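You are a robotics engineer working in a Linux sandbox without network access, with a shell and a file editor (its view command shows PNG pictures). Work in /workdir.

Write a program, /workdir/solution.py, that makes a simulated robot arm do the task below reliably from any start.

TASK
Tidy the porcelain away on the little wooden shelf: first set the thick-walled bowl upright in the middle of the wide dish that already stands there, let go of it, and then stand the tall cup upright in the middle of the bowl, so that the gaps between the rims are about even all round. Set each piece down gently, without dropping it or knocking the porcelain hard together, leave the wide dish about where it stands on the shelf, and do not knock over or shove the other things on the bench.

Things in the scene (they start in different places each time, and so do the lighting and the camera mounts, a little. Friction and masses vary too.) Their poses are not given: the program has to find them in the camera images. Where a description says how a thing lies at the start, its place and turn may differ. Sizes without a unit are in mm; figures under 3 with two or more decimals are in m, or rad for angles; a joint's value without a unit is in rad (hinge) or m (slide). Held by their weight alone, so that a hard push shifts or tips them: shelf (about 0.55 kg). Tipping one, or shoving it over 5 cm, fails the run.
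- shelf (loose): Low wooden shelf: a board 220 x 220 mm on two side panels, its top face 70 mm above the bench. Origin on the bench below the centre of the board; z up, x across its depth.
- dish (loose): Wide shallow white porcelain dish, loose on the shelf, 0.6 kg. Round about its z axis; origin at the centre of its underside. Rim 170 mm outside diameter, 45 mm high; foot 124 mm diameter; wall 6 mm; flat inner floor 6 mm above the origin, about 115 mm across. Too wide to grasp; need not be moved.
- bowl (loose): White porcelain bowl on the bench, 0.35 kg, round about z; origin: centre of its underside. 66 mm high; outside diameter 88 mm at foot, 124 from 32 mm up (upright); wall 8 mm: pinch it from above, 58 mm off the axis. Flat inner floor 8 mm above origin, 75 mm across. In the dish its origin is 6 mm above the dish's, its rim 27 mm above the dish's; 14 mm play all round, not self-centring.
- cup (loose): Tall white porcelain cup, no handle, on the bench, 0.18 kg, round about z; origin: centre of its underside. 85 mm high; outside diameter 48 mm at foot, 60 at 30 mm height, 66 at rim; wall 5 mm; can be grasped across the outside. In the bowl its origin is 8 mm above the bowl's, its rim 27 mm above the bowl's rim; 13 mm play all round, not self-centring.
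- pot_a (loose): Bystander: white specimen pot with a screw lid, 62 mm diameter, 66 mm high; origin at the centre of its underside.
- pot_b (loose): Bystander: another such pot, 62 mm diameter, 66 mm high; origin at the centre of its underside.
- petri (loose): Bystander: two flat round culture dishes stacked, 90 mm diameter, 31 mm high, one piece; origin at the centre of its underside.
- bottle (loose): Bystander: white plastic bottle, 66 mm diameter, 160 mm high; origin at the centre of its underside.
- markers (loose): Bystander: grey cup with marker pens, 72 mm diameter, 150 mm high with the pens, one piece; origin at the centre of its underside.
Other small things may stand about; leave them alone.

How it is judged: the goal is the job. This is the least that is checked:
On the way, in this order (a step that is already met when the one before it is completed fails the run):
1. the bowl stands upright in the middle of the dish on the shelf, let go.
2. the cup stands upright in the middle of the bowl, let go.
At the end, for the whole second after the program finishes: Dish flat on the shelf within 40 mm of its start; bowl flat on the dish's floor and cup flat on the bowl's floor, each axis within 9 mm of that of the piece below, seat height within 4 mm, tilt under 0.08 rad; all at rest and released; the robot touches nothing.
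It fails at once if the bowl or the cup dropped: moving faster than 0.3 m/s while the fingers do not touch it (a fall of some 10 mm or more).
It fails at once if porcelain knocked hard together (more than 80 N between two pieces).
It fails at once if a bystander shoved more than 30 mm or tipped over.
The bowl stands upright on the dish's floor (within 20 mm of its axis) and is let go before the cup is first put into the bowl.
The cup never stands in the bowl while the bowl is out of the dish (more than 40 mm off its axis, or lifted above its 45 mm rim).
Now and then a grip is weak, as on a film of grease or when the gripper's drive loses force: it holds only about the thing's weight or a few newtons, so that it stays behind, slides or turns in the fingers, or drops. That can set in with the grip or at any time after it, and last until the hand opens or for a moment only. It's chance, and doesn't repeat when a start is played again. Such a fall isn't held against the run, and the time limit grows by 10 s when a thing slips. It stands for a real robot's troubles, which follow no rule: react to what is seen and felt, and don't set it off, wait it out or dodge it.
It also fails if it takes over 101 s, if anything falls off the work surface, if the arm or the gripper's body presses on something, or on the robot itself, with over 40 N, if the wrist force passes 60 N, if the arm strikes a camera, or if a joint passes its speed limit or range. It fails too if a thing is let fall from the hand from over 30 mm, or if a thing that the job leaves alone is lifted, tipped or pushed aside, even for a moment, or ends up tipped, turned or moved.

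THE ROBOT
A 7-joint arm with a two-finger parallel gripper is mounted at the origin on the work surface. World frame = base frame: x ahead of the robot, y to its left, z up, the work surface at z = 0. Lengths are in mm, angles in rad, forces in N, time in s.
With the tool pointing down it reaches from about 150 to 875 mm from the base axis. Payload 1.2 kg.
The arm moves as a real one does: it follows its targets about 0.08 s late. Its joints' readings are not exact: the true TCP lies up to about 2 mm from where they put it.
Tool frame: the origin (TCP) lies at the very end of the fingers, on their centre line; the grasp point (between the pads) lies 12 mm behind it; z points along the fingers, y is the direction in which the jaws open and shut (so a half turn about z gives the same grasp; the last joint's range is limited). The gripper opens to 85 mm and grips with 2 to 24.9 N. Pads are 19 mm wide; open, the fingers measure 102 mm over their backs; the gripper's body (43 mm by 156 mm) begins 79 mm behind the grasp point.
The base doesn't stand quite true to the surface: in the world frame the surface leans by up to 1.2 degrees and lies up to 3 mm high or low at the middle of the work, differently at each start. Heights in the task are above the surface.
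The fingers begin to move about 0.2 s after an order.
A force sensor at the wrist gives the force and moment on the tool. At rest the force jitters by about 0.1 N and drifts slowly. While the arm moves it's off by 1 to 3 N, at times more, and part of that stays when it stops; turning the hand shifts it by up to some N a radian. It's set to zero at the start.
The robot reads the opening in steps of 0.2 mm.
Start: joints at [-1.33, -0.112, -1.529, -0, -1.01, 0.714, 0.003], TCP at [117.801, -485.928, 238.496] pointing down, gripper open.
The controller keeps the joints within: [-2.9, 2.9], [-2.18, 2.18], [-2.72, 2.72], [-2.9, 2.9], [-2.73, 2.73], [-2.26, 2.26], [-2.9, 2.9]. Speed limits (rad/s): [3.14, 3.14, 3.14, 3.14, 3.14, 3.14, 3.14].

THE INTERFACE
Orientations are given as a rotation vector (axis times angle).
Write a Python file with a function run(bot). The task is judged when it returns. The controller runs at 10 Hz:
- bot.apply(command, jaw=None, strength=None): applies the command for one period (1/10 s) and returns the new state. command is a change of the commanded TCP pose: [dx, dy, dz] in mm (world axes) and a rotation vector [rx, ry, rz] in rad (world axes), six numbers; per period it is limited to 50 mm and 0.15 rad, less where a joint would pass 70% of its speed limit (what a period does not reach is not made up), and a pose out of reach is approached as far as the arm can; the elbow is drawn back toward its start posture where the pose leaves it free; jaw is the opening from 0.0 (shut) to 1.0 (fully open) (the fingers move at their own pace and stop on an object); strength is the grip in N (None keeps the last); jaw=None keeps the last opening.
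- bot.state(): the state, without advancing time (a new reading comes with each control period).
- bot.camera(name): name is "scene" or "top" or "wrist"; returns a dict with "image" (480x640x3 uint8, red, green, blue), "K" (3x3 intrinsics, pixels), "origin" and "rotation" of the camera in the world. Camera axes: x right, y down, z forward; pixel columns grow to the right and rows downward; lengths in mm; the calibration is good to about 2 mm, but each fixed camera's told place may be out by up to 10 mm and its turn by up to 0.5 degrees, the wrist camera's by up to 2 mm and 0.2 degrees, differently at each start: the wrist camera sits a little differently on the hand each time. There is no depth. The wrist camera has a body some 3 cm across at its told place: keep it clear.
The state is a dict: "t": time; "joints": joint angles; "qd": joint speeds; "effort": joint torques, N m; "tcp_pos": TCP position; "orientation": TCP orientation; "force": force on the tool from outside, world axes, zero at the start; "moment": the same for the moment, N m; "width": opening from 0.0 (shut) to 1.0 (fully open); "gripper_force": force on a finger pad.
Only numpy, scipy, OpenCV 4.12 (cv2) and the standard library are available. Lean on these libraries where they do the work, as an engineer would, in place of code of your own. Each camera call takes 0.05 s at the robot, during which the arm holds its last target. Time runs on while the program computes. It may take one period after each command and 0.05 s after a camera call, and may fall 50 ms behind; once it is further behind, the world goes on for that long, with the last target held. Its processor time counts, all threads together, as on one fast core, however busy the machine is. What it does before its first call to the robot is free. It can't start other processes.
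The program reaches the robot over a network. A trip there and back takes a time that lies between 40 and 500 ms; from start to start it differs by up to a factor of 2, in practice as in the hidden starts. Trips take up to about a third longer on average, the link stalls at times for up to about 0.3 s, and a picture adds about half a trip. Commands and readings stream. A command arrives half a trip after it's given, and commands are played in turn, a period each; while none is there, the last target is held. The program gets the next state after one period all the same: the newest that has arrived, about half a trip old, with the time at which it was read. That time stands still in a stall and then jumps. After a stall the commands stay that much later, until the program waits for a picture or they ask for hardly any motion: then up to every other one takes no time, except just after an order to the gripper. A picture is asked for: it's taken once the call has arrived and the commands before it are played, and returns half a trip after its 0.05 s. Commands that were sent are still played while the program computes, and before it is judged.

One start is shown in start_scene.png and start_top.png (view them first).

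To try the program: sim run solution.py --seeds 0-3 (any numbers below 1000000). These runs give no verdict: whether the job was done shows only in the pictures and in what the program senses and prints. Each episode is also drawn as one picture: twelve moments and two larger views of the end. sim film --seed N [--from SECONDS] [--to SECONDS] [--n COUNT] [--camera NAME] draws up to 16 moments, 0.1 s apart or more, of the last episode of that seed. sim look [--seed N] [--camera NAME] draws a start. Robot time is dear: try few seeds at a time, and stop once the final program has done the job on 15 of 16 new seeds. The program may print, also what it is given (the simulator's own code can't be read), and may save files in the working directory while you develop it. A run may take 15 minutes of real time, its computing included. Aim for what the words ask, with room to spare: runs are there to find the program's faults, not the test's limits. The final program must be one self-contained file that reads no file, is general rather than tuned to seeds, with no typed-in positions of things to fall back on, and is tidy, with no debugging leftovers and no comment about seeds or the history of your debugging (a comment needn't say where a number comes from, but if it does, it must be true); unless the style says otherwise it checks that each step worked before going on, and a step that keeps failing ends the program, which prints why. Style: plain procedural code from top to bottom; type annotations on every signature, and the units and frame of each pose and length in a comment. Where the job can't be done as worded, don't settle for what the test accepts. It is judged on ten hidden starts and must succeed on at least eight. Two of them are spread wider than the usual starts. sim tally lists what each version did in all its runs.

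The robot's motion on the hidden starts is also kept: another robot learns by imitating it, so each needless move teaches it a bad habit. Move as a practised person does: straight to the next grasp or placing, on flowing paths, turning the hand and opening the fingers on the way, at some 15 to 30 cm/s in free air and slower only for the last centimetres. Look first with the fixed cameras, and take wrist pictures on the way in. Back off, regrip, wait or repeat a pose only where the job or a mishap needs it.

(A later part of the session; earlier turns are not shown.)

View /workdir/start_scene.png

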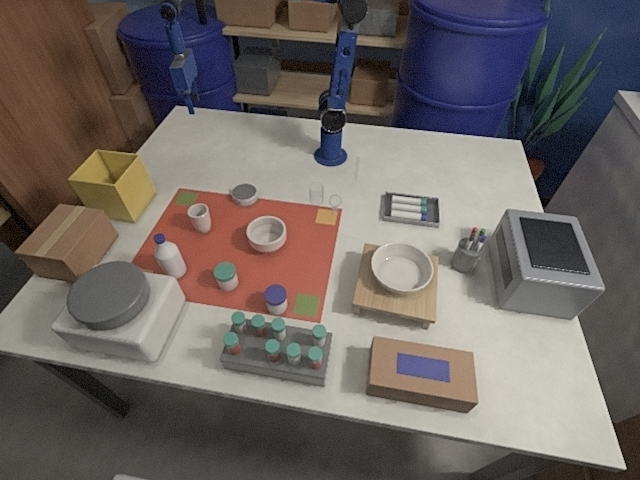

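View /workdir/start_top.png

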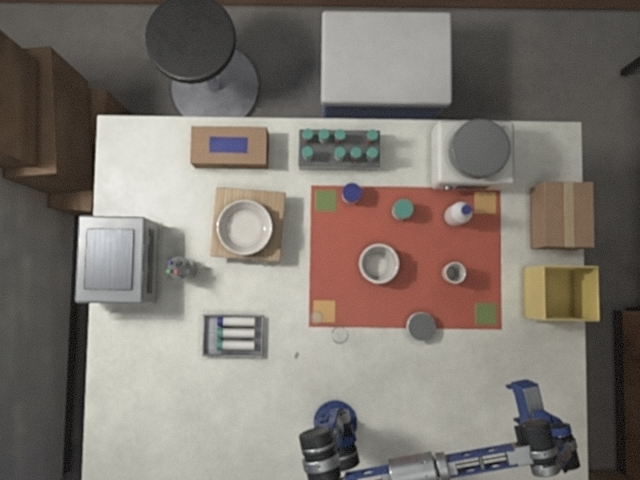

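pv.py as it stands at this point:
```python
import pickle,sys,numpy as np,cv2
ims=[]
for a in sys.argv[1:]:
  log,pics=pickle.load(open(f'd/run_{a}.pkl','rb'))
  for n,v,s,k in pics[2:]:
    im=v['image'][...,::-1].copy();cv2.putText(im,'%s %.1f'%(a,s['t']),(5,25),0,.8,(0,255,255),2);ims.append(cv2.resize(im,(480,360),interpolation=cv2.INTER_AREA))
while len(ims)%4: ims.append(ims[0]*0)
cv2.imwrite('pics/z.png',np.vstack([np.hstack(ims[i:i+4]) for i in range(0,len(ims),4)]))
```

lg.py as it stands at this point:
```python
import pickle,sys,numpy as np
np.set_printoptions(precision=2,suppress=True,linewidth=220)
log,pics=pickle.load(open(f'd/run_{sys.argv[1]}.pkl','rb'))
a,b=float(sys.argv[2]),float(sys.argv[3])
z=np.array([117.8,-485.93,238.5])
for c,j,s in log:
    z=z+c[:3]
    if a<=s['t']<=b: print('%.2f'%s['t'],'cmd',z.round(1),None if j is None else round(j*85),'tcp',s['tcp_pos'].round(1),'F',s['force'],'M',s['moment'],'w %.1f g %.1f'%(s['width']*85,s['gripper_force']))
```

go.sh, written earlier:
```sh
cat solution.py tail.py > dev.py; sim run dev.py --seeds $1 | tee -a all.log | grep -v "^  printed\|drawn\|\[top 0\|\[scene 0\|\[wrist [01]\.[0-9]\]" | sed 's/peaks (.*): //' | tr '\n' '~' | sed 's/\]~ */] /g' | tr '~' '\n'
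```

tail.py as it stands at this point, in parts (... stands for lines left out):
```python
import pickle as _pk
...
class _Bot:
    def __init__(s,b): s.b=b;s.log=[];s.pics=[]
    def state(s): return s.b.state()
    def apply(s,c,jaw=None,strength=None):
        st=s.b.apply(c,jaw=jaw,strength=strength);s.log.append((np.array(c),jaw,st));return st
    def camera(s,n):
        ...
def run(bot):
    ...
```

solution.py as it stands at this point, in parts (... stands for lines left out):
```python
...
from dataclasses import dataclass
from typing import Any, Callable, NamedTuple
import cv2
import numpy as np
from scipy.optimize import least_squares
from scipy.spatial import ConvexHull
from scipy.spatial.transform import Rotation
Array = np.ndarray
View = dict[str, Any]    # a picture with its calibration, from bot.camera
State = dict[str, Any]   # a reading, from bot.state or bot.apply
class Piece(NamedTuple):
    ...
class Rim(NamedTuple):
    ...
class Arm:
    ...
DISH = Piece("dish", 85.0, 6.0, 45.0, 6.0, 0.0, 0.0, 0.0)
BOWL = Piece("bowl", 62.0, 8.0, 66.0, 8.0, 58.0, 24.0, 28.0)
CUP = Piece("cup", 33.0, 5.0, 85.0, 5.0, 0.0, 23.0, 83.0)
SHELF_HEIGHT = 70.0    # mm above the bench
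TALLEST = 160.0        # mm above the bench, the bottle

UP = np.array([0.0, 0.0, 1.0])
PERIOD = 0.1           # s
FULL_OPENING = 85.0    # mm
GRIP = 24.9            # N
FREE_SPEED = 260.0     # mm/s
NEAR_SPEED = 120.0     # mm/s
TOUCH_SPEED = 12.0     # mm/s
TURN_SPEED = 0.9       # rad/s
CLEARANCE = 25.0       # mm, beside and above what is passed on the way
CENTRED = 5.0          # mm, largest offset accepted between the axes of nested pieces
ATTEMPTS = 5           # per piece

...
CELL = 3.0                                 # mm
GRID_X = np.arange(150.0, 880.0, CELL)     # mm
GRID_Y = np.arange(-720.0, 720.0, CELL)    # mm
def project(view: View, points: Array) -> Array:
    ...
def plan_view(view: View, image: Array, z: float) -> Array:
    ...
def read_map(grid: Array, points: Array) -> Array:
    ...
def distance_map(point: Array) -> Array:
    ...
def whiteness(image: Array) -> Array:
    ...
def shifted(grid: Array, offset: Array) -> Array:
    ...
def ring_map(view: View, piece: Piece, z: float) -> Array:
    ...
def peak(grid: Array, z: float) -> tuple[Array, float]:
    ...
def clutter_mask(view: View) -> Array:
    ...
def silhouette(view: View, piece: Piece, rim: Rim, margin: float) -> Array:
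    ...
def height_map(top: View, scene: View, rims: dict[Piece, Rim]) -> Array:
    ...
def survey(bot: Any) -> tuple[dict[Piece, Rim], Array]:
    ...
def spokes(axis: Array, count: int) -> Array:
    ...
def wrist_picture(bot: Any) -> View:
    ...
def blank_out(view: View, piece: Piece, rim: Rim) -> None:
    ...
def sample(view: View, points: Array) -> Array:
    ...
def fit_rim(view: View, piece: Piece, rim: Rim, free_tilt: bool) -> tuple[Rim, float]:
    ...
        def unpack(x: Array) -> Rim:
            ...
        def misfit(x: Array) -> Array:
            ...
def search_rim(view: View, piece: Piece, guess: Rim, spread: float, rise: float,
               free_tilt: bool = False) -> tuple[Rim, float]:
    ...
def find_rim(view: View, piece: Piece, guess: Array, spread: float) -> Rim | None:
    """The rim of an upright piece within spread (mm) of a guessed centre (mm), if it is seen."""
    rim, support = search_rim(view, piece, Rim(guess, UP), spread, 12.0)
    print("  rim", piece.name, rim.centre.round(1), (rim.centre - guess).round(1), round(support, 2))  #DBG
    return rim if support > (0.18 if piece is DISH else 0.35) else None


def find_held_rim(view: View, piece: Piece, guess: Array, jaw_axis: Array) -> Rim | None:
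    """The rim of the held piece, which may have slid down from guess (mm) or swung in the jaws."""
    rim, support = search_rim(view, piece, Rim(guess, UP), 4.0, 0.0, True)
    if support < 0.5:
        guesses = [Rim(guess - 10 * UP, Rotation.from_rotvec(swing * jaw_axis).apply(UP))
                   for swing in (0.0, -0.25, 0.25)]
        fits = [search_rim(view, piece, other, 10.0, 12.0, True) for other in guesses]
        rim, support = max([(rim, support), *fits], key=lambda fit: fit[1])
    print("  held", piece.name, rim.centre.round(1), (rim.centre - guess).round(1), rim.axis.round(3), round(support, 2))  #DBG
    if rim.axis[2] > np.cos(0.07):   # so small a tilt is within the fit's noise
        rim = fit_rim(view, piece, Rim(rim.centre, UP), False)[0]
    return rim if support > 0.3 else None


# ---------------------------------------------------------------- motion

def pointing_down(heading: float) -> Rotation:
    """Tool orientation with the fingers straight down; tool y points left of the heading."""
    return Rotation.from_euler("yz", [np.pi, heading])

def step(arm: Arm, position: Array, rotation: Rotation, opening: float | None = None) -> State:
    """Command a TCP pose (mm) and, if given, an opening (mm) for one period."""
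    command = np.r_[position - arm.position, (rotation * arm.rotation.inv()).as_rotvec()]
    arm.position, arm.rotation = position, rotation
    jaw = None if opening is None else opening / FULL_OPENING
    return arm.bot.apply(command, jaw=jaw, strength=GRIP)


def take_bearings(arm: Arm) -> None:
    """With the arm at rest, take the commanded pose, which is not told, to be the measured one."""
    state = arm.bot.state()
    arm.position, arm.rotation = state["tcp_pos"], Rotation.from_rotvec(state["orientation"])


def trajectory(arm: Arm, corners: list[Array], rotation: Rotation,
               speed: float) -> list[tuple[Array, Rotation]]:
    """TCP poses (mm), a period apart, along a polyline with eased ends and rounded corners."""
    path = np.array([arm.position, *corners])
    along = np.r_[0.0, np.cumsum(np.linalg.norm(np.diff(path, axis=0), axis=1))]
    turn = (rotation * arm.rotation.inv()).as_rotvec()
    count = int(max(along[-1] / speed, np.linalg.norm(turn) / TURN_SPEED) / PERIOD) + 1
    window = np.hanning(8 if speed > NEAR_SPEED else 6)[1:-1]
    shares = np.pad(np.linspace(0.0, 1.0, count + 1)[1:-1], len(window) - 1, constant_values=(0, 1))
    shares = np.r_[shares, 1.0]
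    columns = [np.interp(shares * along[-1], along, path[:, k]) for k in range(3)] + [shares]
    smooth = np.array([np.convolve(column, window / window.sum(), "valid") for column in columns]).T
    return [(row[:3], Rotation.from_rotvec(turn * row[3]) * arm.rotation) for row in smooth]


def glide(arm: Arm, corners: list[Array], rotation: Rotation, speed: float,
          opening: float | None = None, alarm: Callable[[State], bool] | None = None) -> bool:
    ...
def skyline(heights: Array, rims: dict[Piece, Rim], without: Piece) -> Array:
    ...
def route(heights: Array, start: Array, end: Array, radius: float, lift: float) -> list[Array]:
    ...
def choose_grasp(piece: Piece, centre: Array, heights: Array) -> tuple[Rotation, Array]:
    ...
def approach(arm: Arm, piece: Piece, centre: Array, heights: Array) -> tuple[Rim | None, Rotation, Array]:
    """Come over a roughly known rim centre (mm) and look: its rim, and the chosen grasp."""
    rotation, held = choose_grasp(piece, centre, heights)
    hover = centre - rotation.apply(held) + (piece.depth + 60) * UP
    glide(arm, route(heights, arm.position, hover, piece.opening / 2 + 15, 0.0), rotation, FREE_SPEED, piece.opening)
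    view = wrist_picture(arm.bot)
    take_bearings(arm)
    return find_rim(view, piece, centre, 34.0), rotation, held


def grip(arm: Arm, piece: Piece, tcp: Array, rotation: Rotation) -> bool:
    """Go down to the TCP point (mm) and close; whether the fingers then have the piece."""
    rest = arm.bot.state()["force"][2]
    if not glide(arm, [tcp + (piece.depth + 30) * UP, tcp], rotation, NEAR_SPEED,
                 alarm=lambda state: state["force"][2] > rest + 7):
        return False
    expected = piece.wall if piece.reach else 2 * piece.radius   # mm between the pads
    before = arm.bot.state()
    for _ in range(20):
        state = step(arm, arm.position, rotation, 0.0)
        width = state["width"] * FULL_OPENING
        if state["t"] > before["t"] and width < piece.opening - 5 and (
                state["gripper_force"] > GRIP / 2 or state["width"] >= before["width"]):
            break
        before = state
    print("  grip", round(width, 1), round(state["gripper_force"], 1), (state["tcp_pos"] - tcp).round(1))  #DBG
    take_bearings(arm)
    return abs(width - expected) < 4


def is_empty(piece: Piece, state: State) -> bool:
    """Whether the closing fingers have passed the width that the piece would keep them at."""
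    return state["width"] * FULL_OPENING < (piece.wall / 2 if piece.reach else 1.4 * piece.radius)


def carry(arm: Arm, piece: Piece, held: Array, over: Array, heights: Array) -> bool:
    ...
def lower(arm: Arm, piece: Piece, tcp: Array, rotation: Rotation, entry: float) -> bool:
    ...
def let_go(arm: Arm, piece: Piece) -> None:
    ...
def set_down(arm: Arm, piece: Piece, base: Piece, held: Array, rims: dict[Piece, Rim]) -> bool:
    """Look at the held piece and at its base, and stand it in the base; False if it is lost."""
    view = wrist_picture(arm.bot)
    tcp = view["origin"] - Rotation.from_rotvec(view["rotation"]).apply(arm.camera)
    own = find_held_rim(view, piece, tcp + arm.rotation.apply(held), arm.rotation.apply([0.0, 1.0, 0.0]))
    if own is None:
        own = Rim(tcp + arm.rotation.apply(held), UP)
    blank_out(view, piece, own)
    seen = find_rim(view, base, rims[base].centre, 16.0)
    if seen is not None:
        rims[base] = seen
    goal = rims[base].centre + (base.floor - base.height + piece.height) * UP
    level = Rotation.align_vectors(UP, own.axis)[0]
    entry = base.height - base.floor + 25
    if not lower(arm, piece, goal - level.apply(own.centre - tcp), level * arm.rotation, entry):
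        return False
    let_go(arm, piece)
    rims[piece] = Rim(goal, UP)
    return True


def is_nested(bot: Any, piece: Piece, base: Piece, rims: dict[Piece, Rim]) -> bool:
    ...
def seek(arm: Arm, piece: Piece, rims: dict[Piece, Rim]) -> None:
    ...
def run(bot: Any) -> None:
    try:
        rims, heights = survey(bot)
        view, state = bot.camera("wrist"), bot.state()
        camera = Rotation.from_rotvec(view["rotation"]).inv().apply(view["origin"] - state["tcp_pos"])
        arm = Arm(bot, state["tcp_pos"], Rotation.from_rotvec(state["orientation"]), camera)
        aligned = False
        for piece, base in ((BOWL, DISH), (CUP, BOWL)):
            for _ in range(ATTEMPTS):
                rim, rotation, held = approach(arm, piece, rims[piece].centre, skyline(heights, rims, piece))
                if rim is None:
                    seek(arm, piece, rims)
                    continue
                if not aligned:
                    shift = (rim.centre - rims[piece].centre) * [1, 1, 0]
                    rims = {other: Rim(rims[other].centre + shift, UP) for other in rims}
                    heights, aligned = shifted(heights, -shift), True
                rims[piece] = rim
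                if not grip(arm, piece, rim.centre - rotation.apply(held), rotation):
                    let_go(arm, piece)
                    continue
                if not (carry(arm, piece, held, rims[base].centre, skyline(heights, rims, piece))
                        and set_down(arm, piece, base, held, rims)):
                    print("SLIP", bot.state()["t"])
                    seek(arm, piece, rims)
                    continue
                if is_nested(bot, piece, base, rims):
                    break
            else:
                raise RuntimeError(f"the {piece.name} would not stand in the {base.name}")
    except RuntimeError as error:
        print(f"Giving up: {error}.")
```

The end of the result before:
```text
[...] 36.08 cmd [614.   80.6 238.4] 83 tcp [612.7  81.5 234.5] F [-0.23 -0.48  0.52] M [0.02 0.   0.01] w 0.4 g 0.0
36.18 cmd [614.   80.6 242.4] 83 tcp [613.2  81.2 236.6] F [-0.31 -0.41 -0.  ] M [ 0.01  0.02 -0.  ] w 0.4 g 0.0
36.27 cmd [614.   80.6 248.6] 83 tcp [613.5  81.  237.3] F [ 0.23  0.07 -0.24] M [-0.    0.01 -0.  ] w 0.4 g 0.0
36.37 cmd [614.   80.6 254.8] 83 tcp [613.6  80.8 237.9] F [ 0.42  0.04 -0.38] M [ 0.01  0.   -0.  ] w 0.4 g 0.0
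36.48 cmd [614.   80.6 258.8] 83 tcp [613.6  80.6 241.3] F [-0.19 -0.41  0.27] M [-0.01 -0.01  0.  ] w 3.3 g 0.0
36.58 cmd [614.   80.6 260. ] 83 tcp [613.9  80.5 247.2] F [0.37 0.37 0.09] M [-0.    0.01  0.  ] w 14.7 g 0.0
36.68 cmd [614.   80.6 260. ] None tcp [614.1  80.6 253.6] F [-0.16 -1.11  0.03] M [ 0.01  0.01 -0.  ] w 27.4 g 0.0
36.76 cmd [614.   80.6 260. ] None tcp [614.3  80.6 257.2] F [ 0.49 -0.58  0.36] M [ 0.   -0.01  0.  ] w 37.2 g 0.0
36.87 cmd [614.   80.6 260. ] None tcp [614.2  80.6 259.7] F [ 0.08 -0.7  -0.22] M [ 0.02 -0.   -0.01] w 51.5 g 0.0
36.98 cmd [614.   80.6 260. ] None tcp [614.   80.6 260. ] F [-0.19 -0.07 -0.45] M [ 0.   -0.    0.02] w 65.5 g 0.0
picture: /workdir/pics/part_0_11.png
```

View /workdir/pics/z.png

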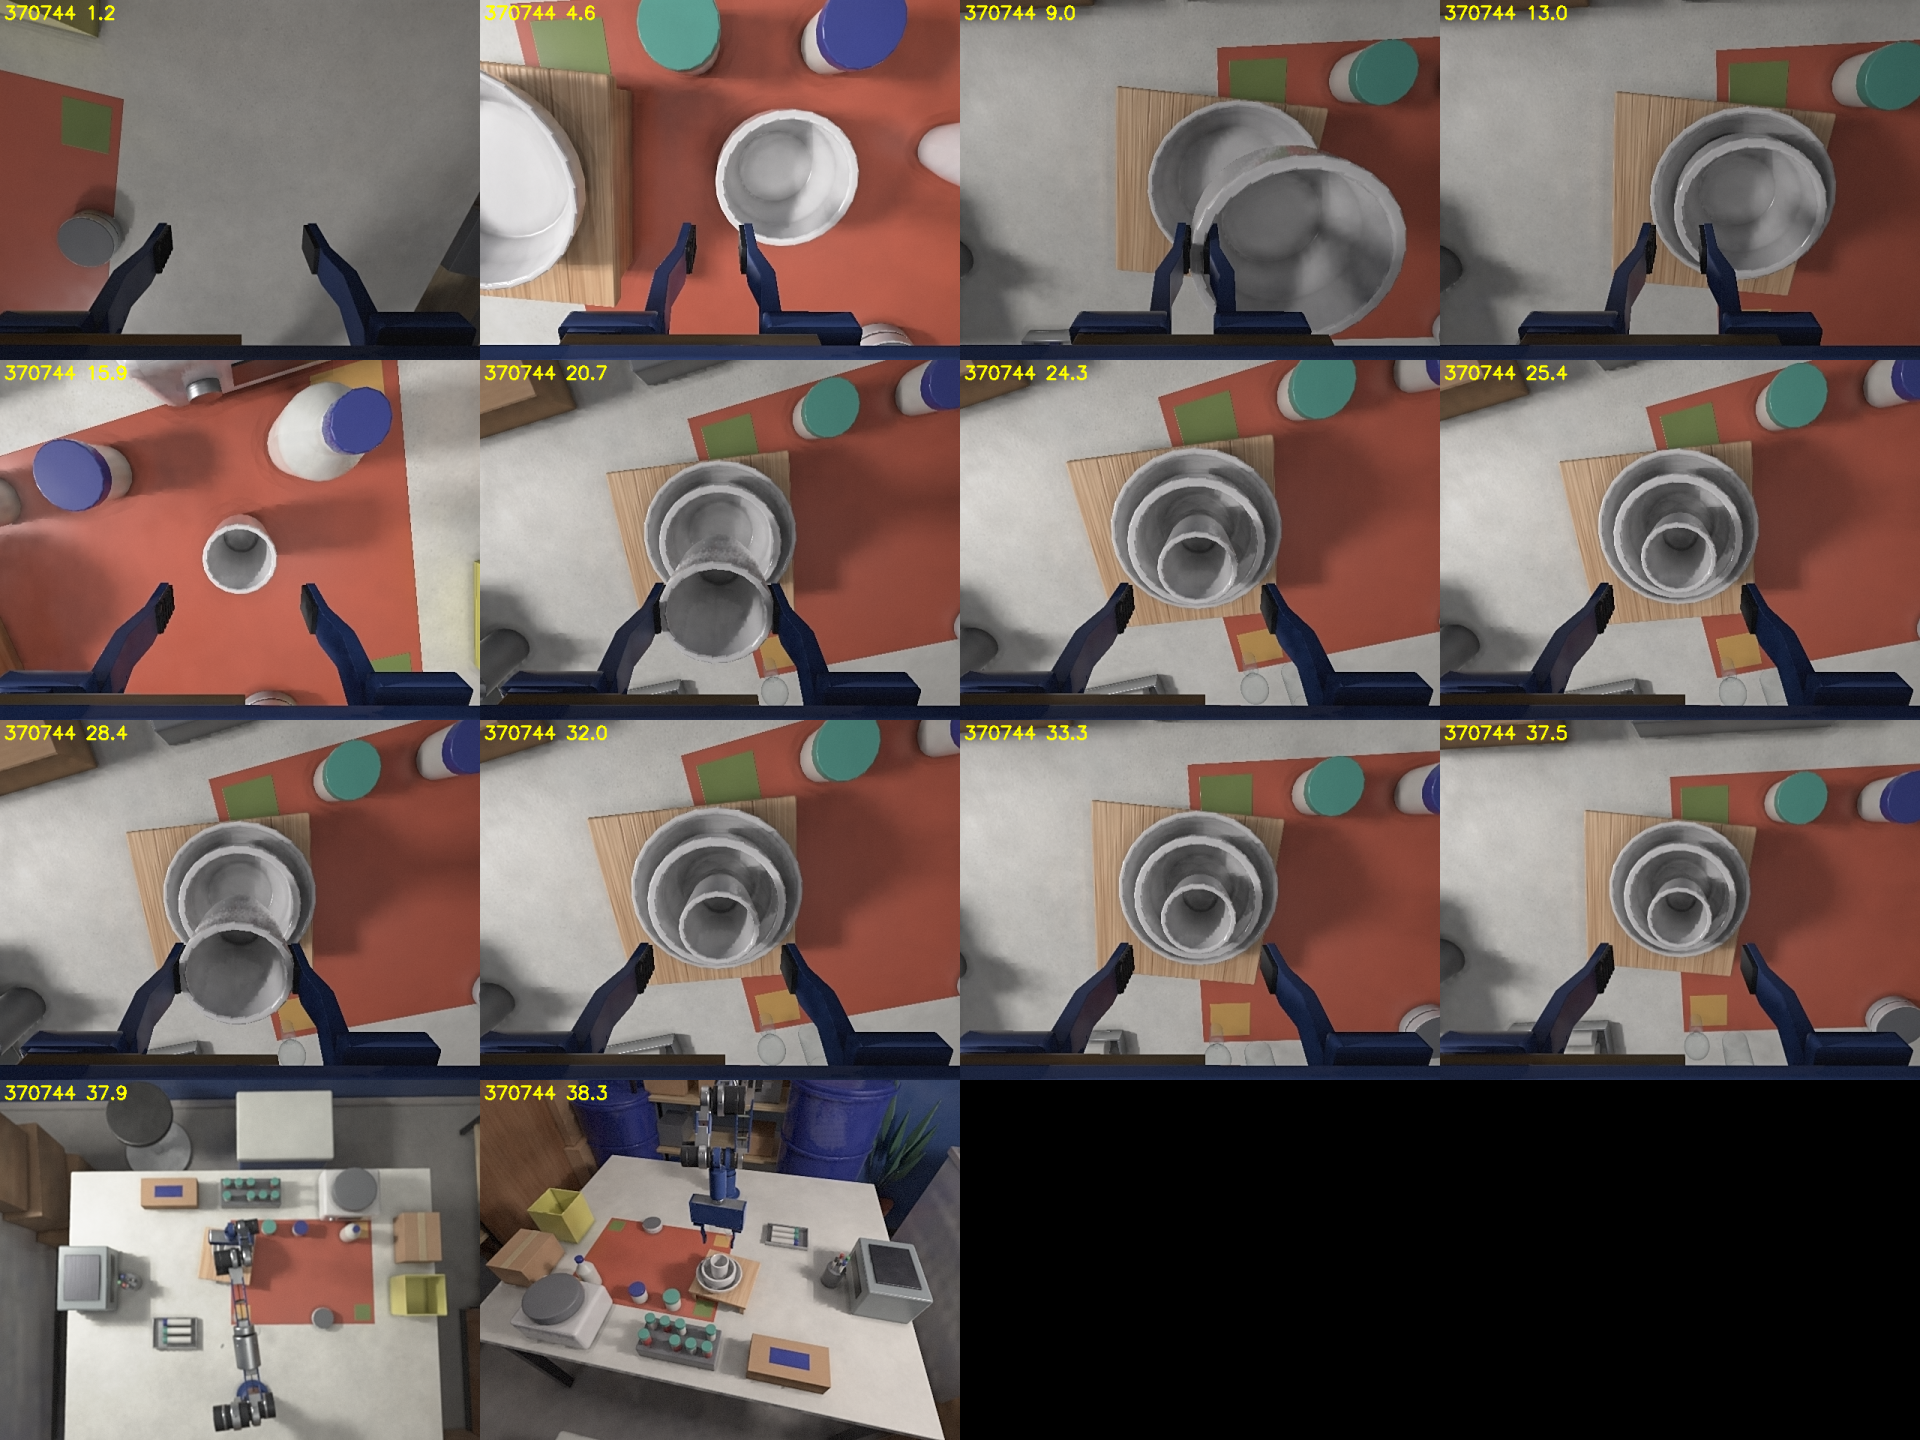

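```bash
cd /workdir; cat > t5.py <<'E'
from solution import *
import pickle,glob
np.set_printoptions(precision=2,suppress=True,linewidth=200)
class B:
    def __init__(s,v): s.v=v
    def camera(s,n): return dict(s.v)
ims=[]
for f in sorted(glob.glob('d/run_*')):
    log,pics=pickle.load(open(f,'rb'))
    if len(pics)<9 or pics[2][2]['t']>2: continue
    cam=Rotation.from_rotvec(pics[2][1]['rotation']).inv().apply(pics[2][1]['origin']-pics[2][2]['tcp_pos'])
    o=f[6:12]
    for k,p in ((4,BOWL),(7,CUP)):
        v=wrist_picture(B(pics[k][1]));R=Rotation.from_rotvec(pics[k][2]['orientation'])
        tcp=v['origin']-Rotation.from_rotvec(v['rotation']).apply(cam)
        g=tcp+R.apply([0,-p.reach,-p.depth])
        a,sa=search_rim(v,p,Rim(g,UP),4,0,False);b,sb=search_rim(v,p,Rim(g,UP),4,0,True)
        o+=f' | {R.inv().apply(a.centre-g)} {sa:.2f} free {R.inv().apply(b.centre-g)} {R.inv().apply(b.axis)[:2]} {sb:.2f}'
        if p is CUP:
            im=cv2.resize(v['image'],None,fx=2,fy=2)[...,::-1].copy()
            for r in (p.radius,p.radius-p.wall):
                for q in project(v,a.centre+spokes(a.axis,40)*r): cv2.circle(im,tuple(np.int32(q*2+.5)),1,(0,255,0),-1)
            ims.append(im[480:860,450:830])
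    print(o)
cv2.imwrite('pics/z.png',np.vstack([np.hstack(ims[i:i+4]) for i in (0,4,8)]))
E
python3 t5.py
```

View /workdir/pics/z.png

```text
356952 | [-1.1   0.63  2.1 ] 0.56 free [-1.37  0.95  0.89] [ 0.01 -0.02] 0.58 | [-1.02  1.71 -1.73] 0.61 free [-1.44  1.72 -2.52] [ 0.02 -0.01] 0.59
368976 | [3.21 0.16 2.21] 0.55 free [2.8  0.62 0.79] [ 0.01 -0.02] 0.58 | [ 0.64  1.29 -0.27] 0.63 free [-1.23  0.73 -3.37] [ 0.04 -0.03] 0.58
370744 | [4.32 0.26 2.18] 0.54 free [ 4.31 -0.07  2.36] [-0.01 -0.01] 0.53 | [ 0.03  0.35 -0.76] 0.55 free [-2.3   0.19 -5.07] [ 0.07 -0.01] 0.62
373689 | [-3.05  6.95 -4.08] 0.42 free [-1.91  5.74  0.54] [-0.04  0.05] 0.47 | [ 0.71  0.81 -0.35] 0.79 free [-0.37  0.94 -2.23] [0.03 0.01] 0.82
386739 | [-0.15  1.3   0.7 ] 0.60 free [-0.12  1.18  0.89] [-0.01 -0.  ] 0.60 | [ 0.33  0.73 -1.2 ] 0.62 free [-1.86  0.38 -5.05] [ 0.06 -0.01] 0.62
391054 | [1.95 0.51 1.4 ] 0.50 free [ 1.09  1.1  -1.59] [-0.02 -0.05] 0.52 | [-0.02  0.26  0.26] 0.73 free [-0.15  0.24  0.01] [ 0.01 -0.01] 0.76
401997 | [-0.83  2.2   0.94] 0.57 free [-0.56  1.03  2.77] [-0.02  0.  ] 0.56 | [ 0.08  0.81 -0.53] 0.70 free [-0.31  0.68 -1.21] [ 0.01 -0.03] 0.69
418285 | [ 0.   -0.2   4.83] 0.61 free [-0.29 -0.3   4.17] [-0.   -0.02] 0.65 | [-0.01 -0.09 -2.76] 0.85 free [ 0.27  0.03 -2.23] [-0.    0.02] 0.80
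425156 | [1.45 2.32 1.41] 0.45 free [1.57 1.93 1.74] [-0.02 -0.01] 0.48 | [-0.11  1.51 -1.75] 0.63 free [-0.71  1.27 -2.9 ] [ 0.01 -0.03] 0.57
436272 | [-0.44  0.61  1.56] 0.62 free [-0.35  0.2   2.18] [-0.02  0.  ] 0.63 | [ 0.36 -0.26 -0.54] 0.82 free [ 0.68 -0.18  0.05] [-0.01  0.01] 0.82
442096 | [-1.65  2.53 -1.13] 0.40 free [-2.39  3.73 -4.4 ] [ 0.03 -0.04] 0.43 | [ 0.13  0.13 -2.33] 0.61 free [ 0.5   0.04 -1.69] [-0.05 -0.04] 0.57
442844 | [-4.79  3.22  1.14] 0.59 free [-4.66  2.66  2.25] [-0.02  0.  ] 0.61 | [-0.31  2.66 -1.62] 0.58 free [-2.53  2.06 -5.55] [ 0.05 -0.02] 0.59
```

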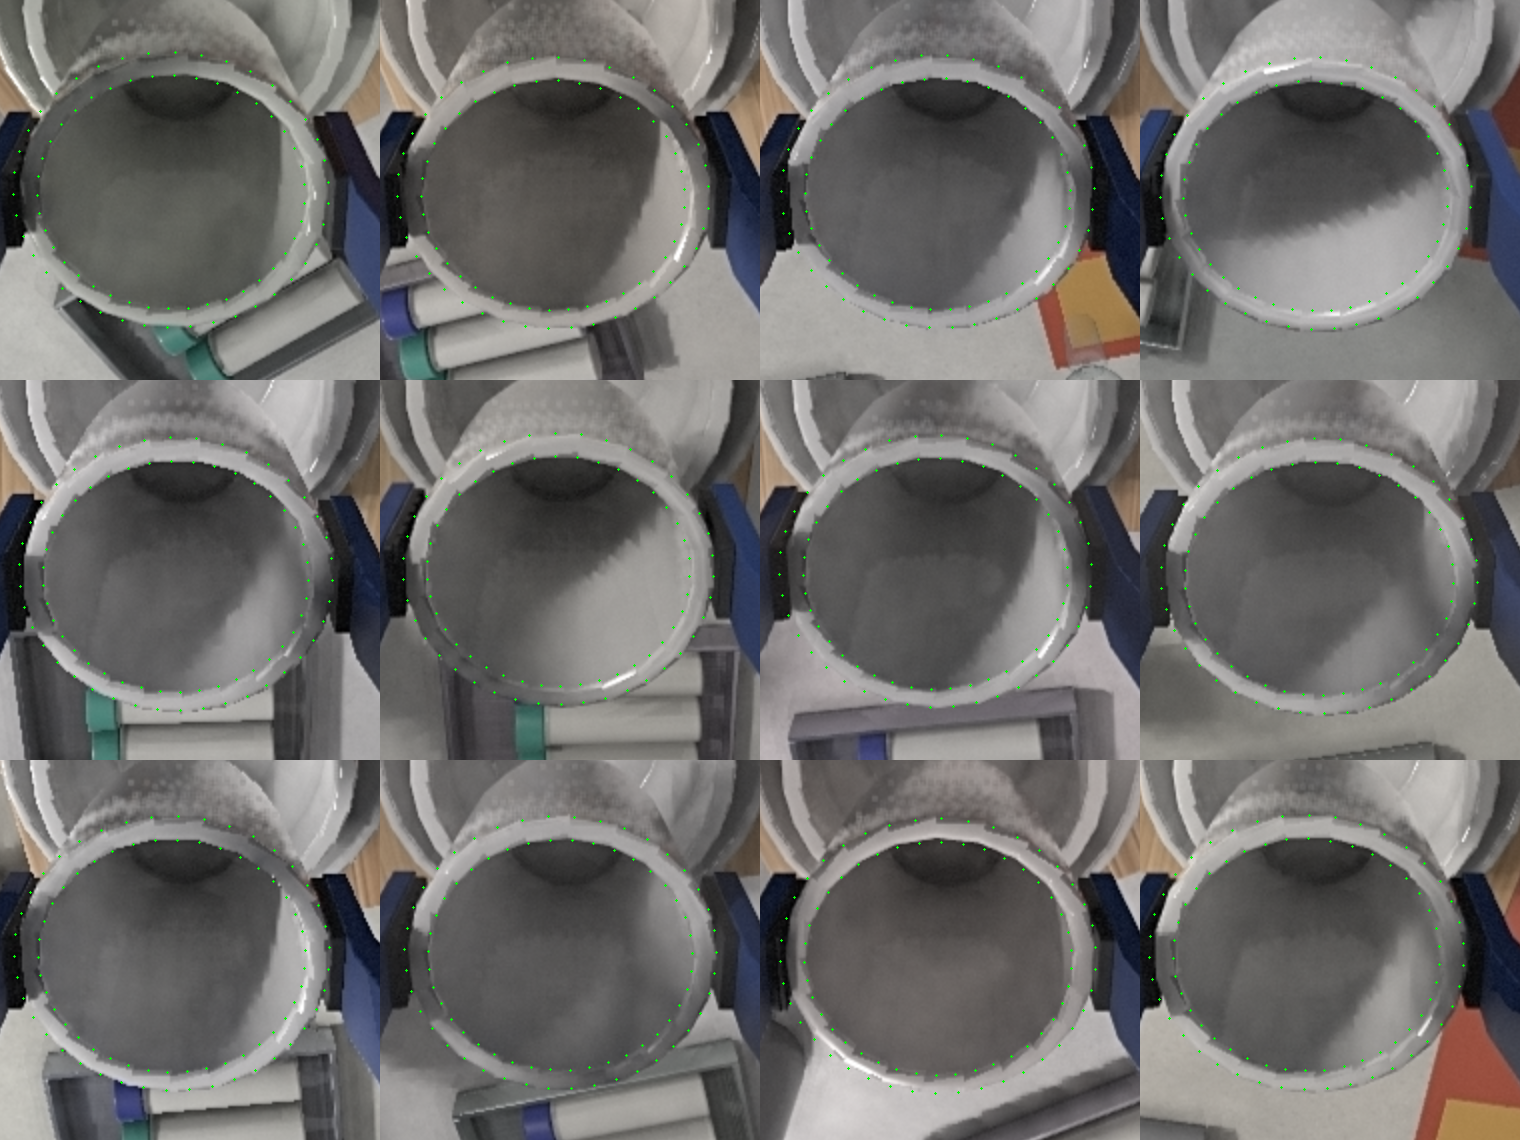

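```bash
cd /workdir; python3 - <<'E'
s=open('solution.py').read()
def sub(a,b,new):
    global s
    i=s.index(a);j=s.index(b,i);s=s[:i]+new+s[j:]
sub('def find_held_rim','# -----','''def find_held_rim(view: View, piece: Piece, guess: Array, jaw_axis: Array) -> Rim | None:
    """The rim of the held piece, which may have slid down from guess (mm) or swung in the jaws."""
    rim, support = search_rim(view, piece, Rim(guess - 4 * UP, UP), 8.0, 9.0)
    if support < 0.45:
        for swing in (0.0, -0.25, 0.25):
            axis = Rotation.from_rotvec(swing * jaw_axis).apply(UP)
            other, other_support = search_rim(view, piece, Rim(guess - 12 * UP, axis), 14.0, 12.0, swing != 0)
            # A tilted rim has more freedom to fit, so it must fit clearly better.
            if other_support > support + (0.1 if swing else 0.0):
                rim, support = other, other_support
    print("  held", piece.name, rim.centre.round(1), (rim.centre - guess).round(1), rim.axis.round(3), round(support, 2))  #DBG
    return rim if support > 0.3 else None


''')
sub('def take_bearings','def trajectory','''def take_bearings(arm: Arm, state: State) -> None:
    """Take the commanded pose, which the robot does not tell, from a reading made at rest."""
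    arm.position, arm.rotation = state["tcp_pos"], Rotation.from_rotvec(state["orientation"])


''')
s=s.replace('''    view = wrist_picture(arm.bot)
    take_bearings(arm)
    return find_rim(view, piece, centre, 34.0), rotation, held''','''    return find_rim(wrist_picture(arm.bot), piece, centre, 34.0), rotation, held''')
sub('    before = arm.bot.state()\n    for _ in range(20):','def is_empty','''    before = untouched = arm.bot.state()
    for _ in range(20):
        state = step(arm, arm.position, rotation, 0.0)
        width = state["width"] * FULL_OPENING
        if state["gripper_force"] < 0.2:
            untouched = state
        stopped = state["t"] > before["t"] and state["width"] >= before["width"]
        if width < piece.opening - 8 and (state["gripper_force"] > FIRM or stopped):
            break
        before = state
    print("  grip", round(width, 1), round(state["gripper_force"], 1), (untouched["tcp_pos"] - tcp).round(1), np.abs(untouched["qd"]).max().round(3))  #DBG
    if np.abs(untouched["qd"]).max() < 0.03:
        take_bearings(arm, untouched)
    return abs(width - expected) < 5 and state["gripper_force"] > FIRM


''')
s=s.replace('GRIP = 24.9            # N\n','GRIP = 24.9            # N\nFIRM = 12.0            # N, a pad force below this is a weak grip\n')
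sub('def seek','def run','''def seek(arm: Arm, piece: Piece, base: Piece, rims: dict[Piece, Rim]) -> None:
    """Find a piece that is not where it should be, on the bench or in its base; rims takes it."""
    nested = rims[base].centre[2] + base.floor - base.height + piece.height
    levels = (piece.height, nested)   # mm, heights of its rim
    glide(arm, [np.r_[arm.position[:2], max(arm.position[2], nested + 70)]], arm.rotation, NEAR_SPEED, piece.opening)
    view = wrist_picture(arm.bot)
    for z in levels:
        rim = find_rim(view, piece, peak(ring_map(view, piece, z), z)[0], 8.0)
        if rim is not None:
            rims[piece] = rim
            return
    views = [arm.bot.camera(name) for name in ("top", "scene")]
    raise RuntimeError("lost")


''')
s=s.replace('seek(arm, piece, rims)','seek(arm, piece, base, rims)').replace('''                    heights, aligned = shifted(heights, -shift), True
''','''                    heights, aligned = shifted(heights, -shift), True
                    take_bearings(arm, bot.state())
''')
open('solution.py','w').write(s)
t=open('tail.py').read()
t=t.replace("s.log=[];","s.log=[];s.n=0;s.k=None;s.shut=False;")
t=t.replace("        st=s.b.apply(","""        if jaw is not None:
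            if jaw==0 and not s.shut: s.n+=1;s.k=0
            if jaw>0: s.k=None
            s.shut=jaw==0
        if s.k is not None:
            s.k+=1
            f=FAULTS.get(int(abs(s.pics[0][1]['origin'][0])*1000),FAULTS.get(0,{})).get(s.n)
            if f and f[0]<=s.k<f[0]+f[2]:
                strength=f[1]
                if s.k==f[0]: print('INJECT',f,round(s.b.state()['t'],1))
        st=s.b.apply(""")
open('tail.py','w').write(t)
E
echo 'FAULTS={386739:{1:(16,2,99)},368976:{2:(20,2,99)},401997:{1:(9,4,99),3:(30,2,99)},391054:{1:(24,5,4)}}' > faults.py
sed -i 's/cat solution.py tail.py/cat solution.py faults.py tail.py/' go.sh; sh go.sh 2-5 | cut -c1-170;  python3 pv.py 386739 368976
```

```text
seed 2: ran (29.81 s, 0.39 s of it while the program computed)
  {'wrist_N': 15.4, 'joint_speed': 0.37}
      grasp [-0.38 -0.29 -1.  ] [wrist 3.5] rim bowl [ 465.9 -320.9   59. ] [-11.1  -5.9  -7. ] 0.78
      grip 7.9 24.8 [ 0.7 -1.2  0. ] 0.001
    INJECT (16, 2, 99) 6.2
    SLIP 6.9083
    [wrist 7.6] rim bowl [ 611.4 -136.7   64.4] [-0.6 -1.7 -1.6] 0.78
      grasp [-0.41  0.09 -1.  ] [wrist 9.0] rim bowl [ 605.3 -142.2   61.6] [-6.1 -5.5 -2.8] 0.8
      grip 8.5 27.4 [ 0.3  0.1 -0. ] 0.001
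    [wrist 13.7] held bowl [532.  284.8 216. ] [ 4.1  1.  -1.3] [0. 0. 1.] 0.54
      rim dish [522.1 302.5 114.6] [-3.7 -0.6 -0.4] 0.3
      touch gap 0.4 load 5.3 xy [0.1 0.2] w 8.5 27.5
    [wrist 17.4] rim bowl [521.8 302.6 143. ] [-0.3  0.1  1.4] 0.74
      rim dish [522.4 302.4 114.6] [ 0.2 -0.1 -0.1] 0.46
    The bowl stands 0.6 mm off the dish's axis.
      offset [-0.5  0.2  1.5] grasp [-0.47 -0.02 -1.  ] [wrist 19.9] rim cup [474.9  -5.8  80.4] [-5.9 18.1 -4.6] 0.93
      grip 63.7 24.8 [0.1 0.1 0.1] 0.003
    [wrist 24.2] held cup [520.9 302.6 264. ] [0.3 0.7 0.3] [0. 0. 1.] 0.65
      rim bowl [521.5 302.5 142.5] [-0.3 -0.1 -0.5] 0.48
      touch gap -0.7 load 9.7 xy [-0.   0.2] w 63.7 24.6
    [wrist 28.4] rim cup [521.2 302.2 168.5] [-0.3 -0.3 -1. ] 0.88
      rim bowl [521.5 302.6 142.9] [0.  0.1 0.4] 0.78
    The cup stands 0.6 mm off the bowl's axis.
      offset [-0.3 -0.5 -1.4] log 386739
seed 3: ran (26.64 s, 0.4 s of it while the program computed)
  {'wrist_N': 9.97, 'joint_speed': 0.33}
      grasp [-0.34 -0.21 -1.  ] [wrist 3.7] rim bowl [ 479.5 -337.3   59.4] [ 2.5  7.7 -6.6] 0.76
      grip 9.2 25.7 [ 0.2 -0.6 -0.2] 0.002
    [wrist 9.3] held bowl [509.7 179.6 214.9] [-2.9  0.7 -2.2] [0. 0. 1.] 0.56
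      rim dish [513.6 195.7 110.8] [-1.9 -1.1 -4.2] 0.29
      touch gap -1.0 load 5.4 xy [0.3 0.3] w 9.2 25.6
    [wrist 13.3] rim bowl [514.  196.5 138.8] [0.4 0.8 1. ] 0.75
      rim dish [513.8 195.5 110.1] [ 0.2 -0.2 -0.7] 0.45
    The bowl stands 1.0 mm off the dish's axis.
      offset [0.2 1.  1.7] grasp [-0.37 -0.28 -1.  ] [wrist 16.1] rim cup [ 575.4 -209.7   80.5] [-3.1  1.5 -4.5] 0.92
      grip 63.9 24.6 [-0.2 -0.1 -0. ] 0.002
    INJECT (20, 2, 99) 19.2
    [wrist 21.1] held cup [513.4 198.9 259.8] [ 1.  1. -0.] [0. 0. 1.] 0.62
      rim bowl [513.4 196.7 138.9] [-0.6  0.2  0.2] 0.53
      touch gap -1.0 load 6.4 xy [-0.   0.5] w 63.9 1.9
    [wrist 25.2] rim cup [511.6 196.3 165.5] [-1.7 -0.4 -0.5] 0.86
      rim bowl [513.4 196.7 138.8] [ 0.1 -0.  -0.1] 0.71
    The cup stands 1.9 mm off the bowl's axis.
      offset [-1.8 -0.4 -0.3] log 368976
seed 4: ran (41.18 s, 0.61 s of it while the program computed)
  {'wrist_N': 16.23, 'joint_speed': 0.58}
      grasp [ 0.    0.38 -1.  ] [wrist 4.9] rim bowl [652.7 -31.6  66.2] [10.7 -1.6  0.2] 0.86
      grip 7.9 24.8 [ 1.5 -0.1 -0.1] 0.004
    INJECT (9, 4, 99) 7.4
    SLIP 8.4917
    [wrist 9.3] rim bowl [588.9 102.8  65.5] [ 0.9  0.8 -0.5] 0.76
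      grasp [0.5  0.09 1.  ] [wrist 10.7] rim bowl [589.3 103.2  65. ] [ 0.4  0.5 -0.4] 0.62
      grip 7.9 24.8 [-0.   0.1 -0. ] 0.001
    [wrist 14.6] held bowl [599.3 285.2 216.3] [ 2.5  0.8 -0.6] [0. 0. 1.] 0.45
      rim dish [592.7 286.5  97.5] [ -6.    3.  -17.5] 0.24
      touch gap 14.9 load 12.6 xy [0. 2.] w 7.9 24.9
    [wrist 18.0] rim bowl [593.6 288.4 140.8] [ 0.9  1.9 16.3] 0.6
      rim dish [593.  282.2 111.5] [ 0.3 -4.2 14. ] 0.38
    The bowl stands 6.2 mm off the dish's axis.
      offset [0.6 6.2 2.4] grasp [ 8.93  0.13 -1.  ] [wrist 19.4] rim bowl [595.1 288.1 141.3] [ 1.5 -0.3  0.5] 0.81
      grip 7.9 24.8 [ 0.1  0.  -0. ] 0.005
    [wrist 22.2] held bowl [592.9 285.1 211.5] [ 1.1  2.3 -0.7] [0. 0. 1.] 0.53
      rim dish [594.6 281.9 110.7] [ 1.6 -0.3 -0.8] 0.33
    INJECT (30, 2, 99) 23.7
      touch gap 3.0 load 7.0 xy [0.4 0.3] w 7.9 24.8
    [wrist 25.8] rim bowl [594.9 281.4 141.4] [ 0.4 -0.5  3.7] 0.78
      rim dish [594.3 281.9 112.1] [-0.2 -0.   1.4] 0.45
    The bowl stands 0.7 mm off the dish's axis.
      offset [ 0.6 -0.4  2.3] grasp [ 0.02 -0.12 -1.  ] [wrist 29.5] rim cup [ 477.2 -351.8   88.3] [ 1.5 -2.2  3.3] 0.96
      grip 63.7 24.8 [-0.1 -0.2  0. ] 0.005
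    [wrist 35.6] held cup [594.5 282.2 261.6] [0.8 0.7 0. ] [0. 0. 1.] 0.7
      rim bowl [594.1 280.5 140.1] [-0.8 -0.9 -1.3] 0.54
      touch gap 1.5 load 7.0 xy [0.6 0.2] w 63.7 24.7
    [wrist 39.7] rim cup [594.5 281.2 167.7] [0.3 0.6 0.7] 0.88
      rim bowl [594.2 280.6 140.7] [0.1 0.1 0.6] 0.78
    The cup stands 0.6 mm off the bowl's axis.
      offset [0.2 0.6 0. ] log 401997
seed 5: ran (25.65 s, 0.34 s of it while the program computed)
  {'wrist_N': 11.08, 'joint_speed': 0.69}
      grasp [-0.48 -0.27 -1.  ] [wrist 3.5] rim bowl [ 509.5 -301.3   57.4] [ 5.5 -4.3 -8.6] 0.82
      grip 9.2 23.4 [ 1.1 -1.3 -0.1] 0.002
    INJECT (24, 5, 4) 7.0
    [wrist 9.2] held bowl [546.3 320.6 206.3] [ -2.5   1.7 -10.7] [0. 0. 1.] 0.58
      rim dish [542.6 335.4 114.6] [-8.9  0.6 -0.4] 0.33
      touch gap 1.5 load 7.4 xy [0.4 0.3] w 7.9 24.9
    [wrist 12.8] rim bowl [543.3 335.1 143.5] [ 0.7 -0.3  1.9] 0.8
      rim dish [542.7 335.2 115. ] [ 0.1 -0.2  0.4] 0.51
    The bowl stands 0.6 mm off the dish's axis.
      offset [ 0.6 -0.1  1.4] grasp [-0.41 -0.01 -1.  ] [wrist 15.7] rim cup [ 558.8 -122.4   78.9] [-1.7  1.9 -6.1] 0.97
      grip 65.7 24.8 [-0.1 -0.1  0. ] 0.003
    [wrist 20.4] held cup [542.3 335.8 263.7] [ 0.3  0.3 -0.4] [0. 0. 1.] 0.71
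      rim bowl [543.2 335.7 143.4] [-0.1  0.6 -0.1] 0.55
      touch gap 0.2 load 8.8 xy [0.9 0.1] w 63.7 24.7
    [wrist 24.2] rim cup [543.8 334.7 170.1] [ 0.6 -1.  -0.3] 0.96
      rim bowl [543.1 335.7 143.7] [-0.1  0.   0.3] 0.86
    The cup stands 1.2 mm off the bowl's axis.
      offset [ 0.7 -1.  -0.6] log 391054
4 run
```

```bash
cd /workdir; python3 pv.py 401997; python3 - <<'E'
import pickle,glob,numpy as np
np.set_printoptions(precision=2,suppress=True,linewidth=200)
for f in sorted(glob.glob('d/run_*')):
    log,pics=pickle.load(open(f,'rb'));q=np.array([s['qd'] for c,j,s in log]);i=abs(q).max(1).argmax()
    print(f,round(log[i][2]['t'],1),q[i],log[i][0],abs(np.array([s['joints'] for c,j,s in log])).max(0))
E
python3 lg.py 391054 6.5 8.2
```

View /workdir/pics/z.png

```text
d/run_356952.pkl 2.6 [ 0.66  0.   -0.08 -0.    0.02 -0.02  0.04] [15.59 20.29 -3.95 -0.   -0.    0.06] [1.33 0.4  1.96 0.01 1.1  0.74 1.03]
d/run_368976.pkl 8.3 [0.48 0.13 0.07 0.   0.06 0.   0.55] [ 1.7  25.24 -1.85  0.    0.    0.  ] [1.33 0.25 1.66 0.   1.02 0.75 0.67]
d/run_370744.pkl 35.1 [ 0.    0.    0.   -0.02 -0.09 -0.22 -2.01] [ 0.   0.   1.3  0.  -0.   0. ] [1.33 0.44 1.72 0.02 1.04 0.85 0.39]
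d/run_373689.pkl 2.5 [ 0.58 -0.02 -0.1   0.    0.   -0.06  0.07] [17.73 17.58 -3.99 -0.   -0.    0.05] [1.33 0.29 1.77 0.01 1.06 0.78 0.8 ]
d/run_386739.pkl 10.9 [ 0.01  0.    0.   -0.02  0.01 -0.09  0.72] [0. 0. 0. 0. 0. 0.] [1.33 0.25 1.87 0.01 1.02 0.8  0.55]
d/run_391054.pkl 20.9 [-0.01  0.01 -0.2   0.01  0.03 -0.12 -1.09] [  0.     0.   -10.96   0.     0.     0.  ] [1.33 0.37 1.66 0.01 1.02 0.84 0.88]
d/run_401997.pkl 2.5 [ 0.61 -0.07 -0.08 -0.01 -0.02 -0.04 -0.02] [18.   18.11 -1.74 -0.   -0.    0.06] [1.33 0.38 1.72 0.01 1.08 0.87 0.56]
d/run_409001.pkl 2.1 [ 0.67 -0.02 -0.05 -0.    0.   -0.04  0.18] [18.24 20.42 -1.52 -0.   -0.    0.05] [1.33 0.51 1.83 0.01 1.1  0.92 0.88]
d/run_418285.pkl 6.3 [ 0.47 -0.09 -0.05  0.   -0.04 -0.01  0.67] [ 8.2  24.26  1.8   0.    0.    0.  ] [1.33 0.49 1.73 0.01 1.02 0.9  0.79]
d/run_425156.pkl 5.2 [ 0.02  0.01  0.03 -0.04  0.   -0.02  0.77] [0. 0. 0. 0. 0. 0.] [1.33 0.38 1.97 0.01 1.03 0.84 0.91]
d/run_436272.pkl 6.1 [-0.01  0.01  0.    0.03  0.07 -0.03  0.7 ] [0. 0. 0. 0. 0. 0.] [1.33 0.36 1.8  0.01 1.08 0.85 0.68]
d/run_442096.pkl 15.4 [-0.41 -0.   -0.01 -0.   -0.01  0.   -0.71] [ -1.82 -12.29  -0.1    0.    -0.     0.01] [1.33 0.53 1.54 0.01 1.02 0.9  1.43]
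d/run_442844.pkl 6.0 [-0.06  0.    0.01  0.13 -0.07  0.06  0.64] [0. 0. 0. 0. 0. 0.] [1.33 0.43 1.86 0.01 1.1  0.89 0.83]
6.59 cmd [ 531.9 -150.9  205.3] None tcp [ 529.  -208.7  206.7] F [ 0.36  2.02 -2.73] M [ 0.35 -0.17 -0.01] w 9.0 g 25.3
6.69 cmd [ 533.6 -125.3  204.7] None tcp [ 531.9 -182.9  209.9] F [-0.57  1.43 -1.54] M [ 0.15 -0.06 -0.01] w 9.0 g 25.2
6.78 cmd [535.2 -99.7 204. ] None tcp [ 533.8 -157.3  209.6] F [-1.42 -0.58 -3.74] M [ 0.23 -0.09 -0.  ] w 9.0 g 25.2
6.89 cmd [536.9 -74.1 203.4] None tcp [ 535.  -129.2  208.8] F [ 0.38  0.59 -5.03] M [ 0.19 -0.03 -0.02] w 9.0 g 25.3
6.98 cmd [538.5 -48.5 202.7] None tcp [ 536.7 -105.5  208.1] F [-0.03 -0.07 -3.96] M [ 0.15 -0.04 -0.01] w 9.0 g 25.3
7.09 cmd [540.2 -22.9 202.1] None tcp [538.6 -77.6 207.5] F [-1.54 -1.03 -2.9 ] M [ 0.14 -0.06 -0.01] w 9.0 g 25.3
7.19 cmd [541.9   2.7 201.4] None tcp [540.1 -52.2 207.1] F [-1.42  0.08 -1.4 ] M [ 0.04 -0.04  0.  ] w 10.3 g 5.4
7.28 cmd [543.5  28.4 200.8] None tcp [541.9 -28.6 206.4] F [-0.11 -0.83 -2.31] M [ 0.16 -0.03 -0.02] w 14.5 g 5.9
7.39 cmd [545.2  54.  200.1] None tcp [543.6  -0.5 206.3] F [ 1.77 -3.22 -2.85] M [ 0.15 -0.05 -0.01] w 18.0 g 5.2
7.49 cmd [546.8  79.6 199.5] None tcp [543.9  25.2 204.6] F [ 2.43  0.08 -3.02] M [ 0.14 -0.11  0.  ] w 18.6 g 5.1
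7.59 cmd [548.5 105.2 198.8] None tcp [544.8  51.5 202.7] F [ 1.23 -0.42 -4.98] M [ 0.45 -0.14 -0.  ] w 14.5 g 21.4
7.68 cmd [550.1 130.8 198.2] None tcp [543.2  70.8 202.4] F [-3.88 -3.58 -1.69] M [-0.28  0.17  0.18] w 8.5 g 25.1
7.79 cmd [551.8 156.4 197.5] None tcp [548.7  97.1 201.5] F [ 1.38 -1.45 -1.95] M [-0.   -0.13  0.  ] w 7.9 g 24.9
7.89 cmd [553.4 182.  196.9] None tcp [549.4 124.5 201.1] F [ 1.89 -0.19 -3.31] M [ 0.11 -0.01 -0.01] w 7.9 g 24.9
7.98 cmd [555.1 207.6 196.2] None tcp [550.2 151.1 200.4] F [ 0.23  1.26 -3.77] M [ 0.29 -0.04 -0.  ] w 7.9 g 24.9
8.08 cmd [556.7 233.2 195.6] None tcp [551.8 176.2 199.9] F [ 1.15 -1.25 -3.27] M [ 0.17 -0.06 -0.  ] w 7.9 g 24.9
8.19 cmd [558.4 258.8 194.9] None tcp [553.4 204.3 199.1] F [ 1.11  0.35 -4.  ] M [ 0.22 -0.05 -0.01] w 7.9 g 24.9
```

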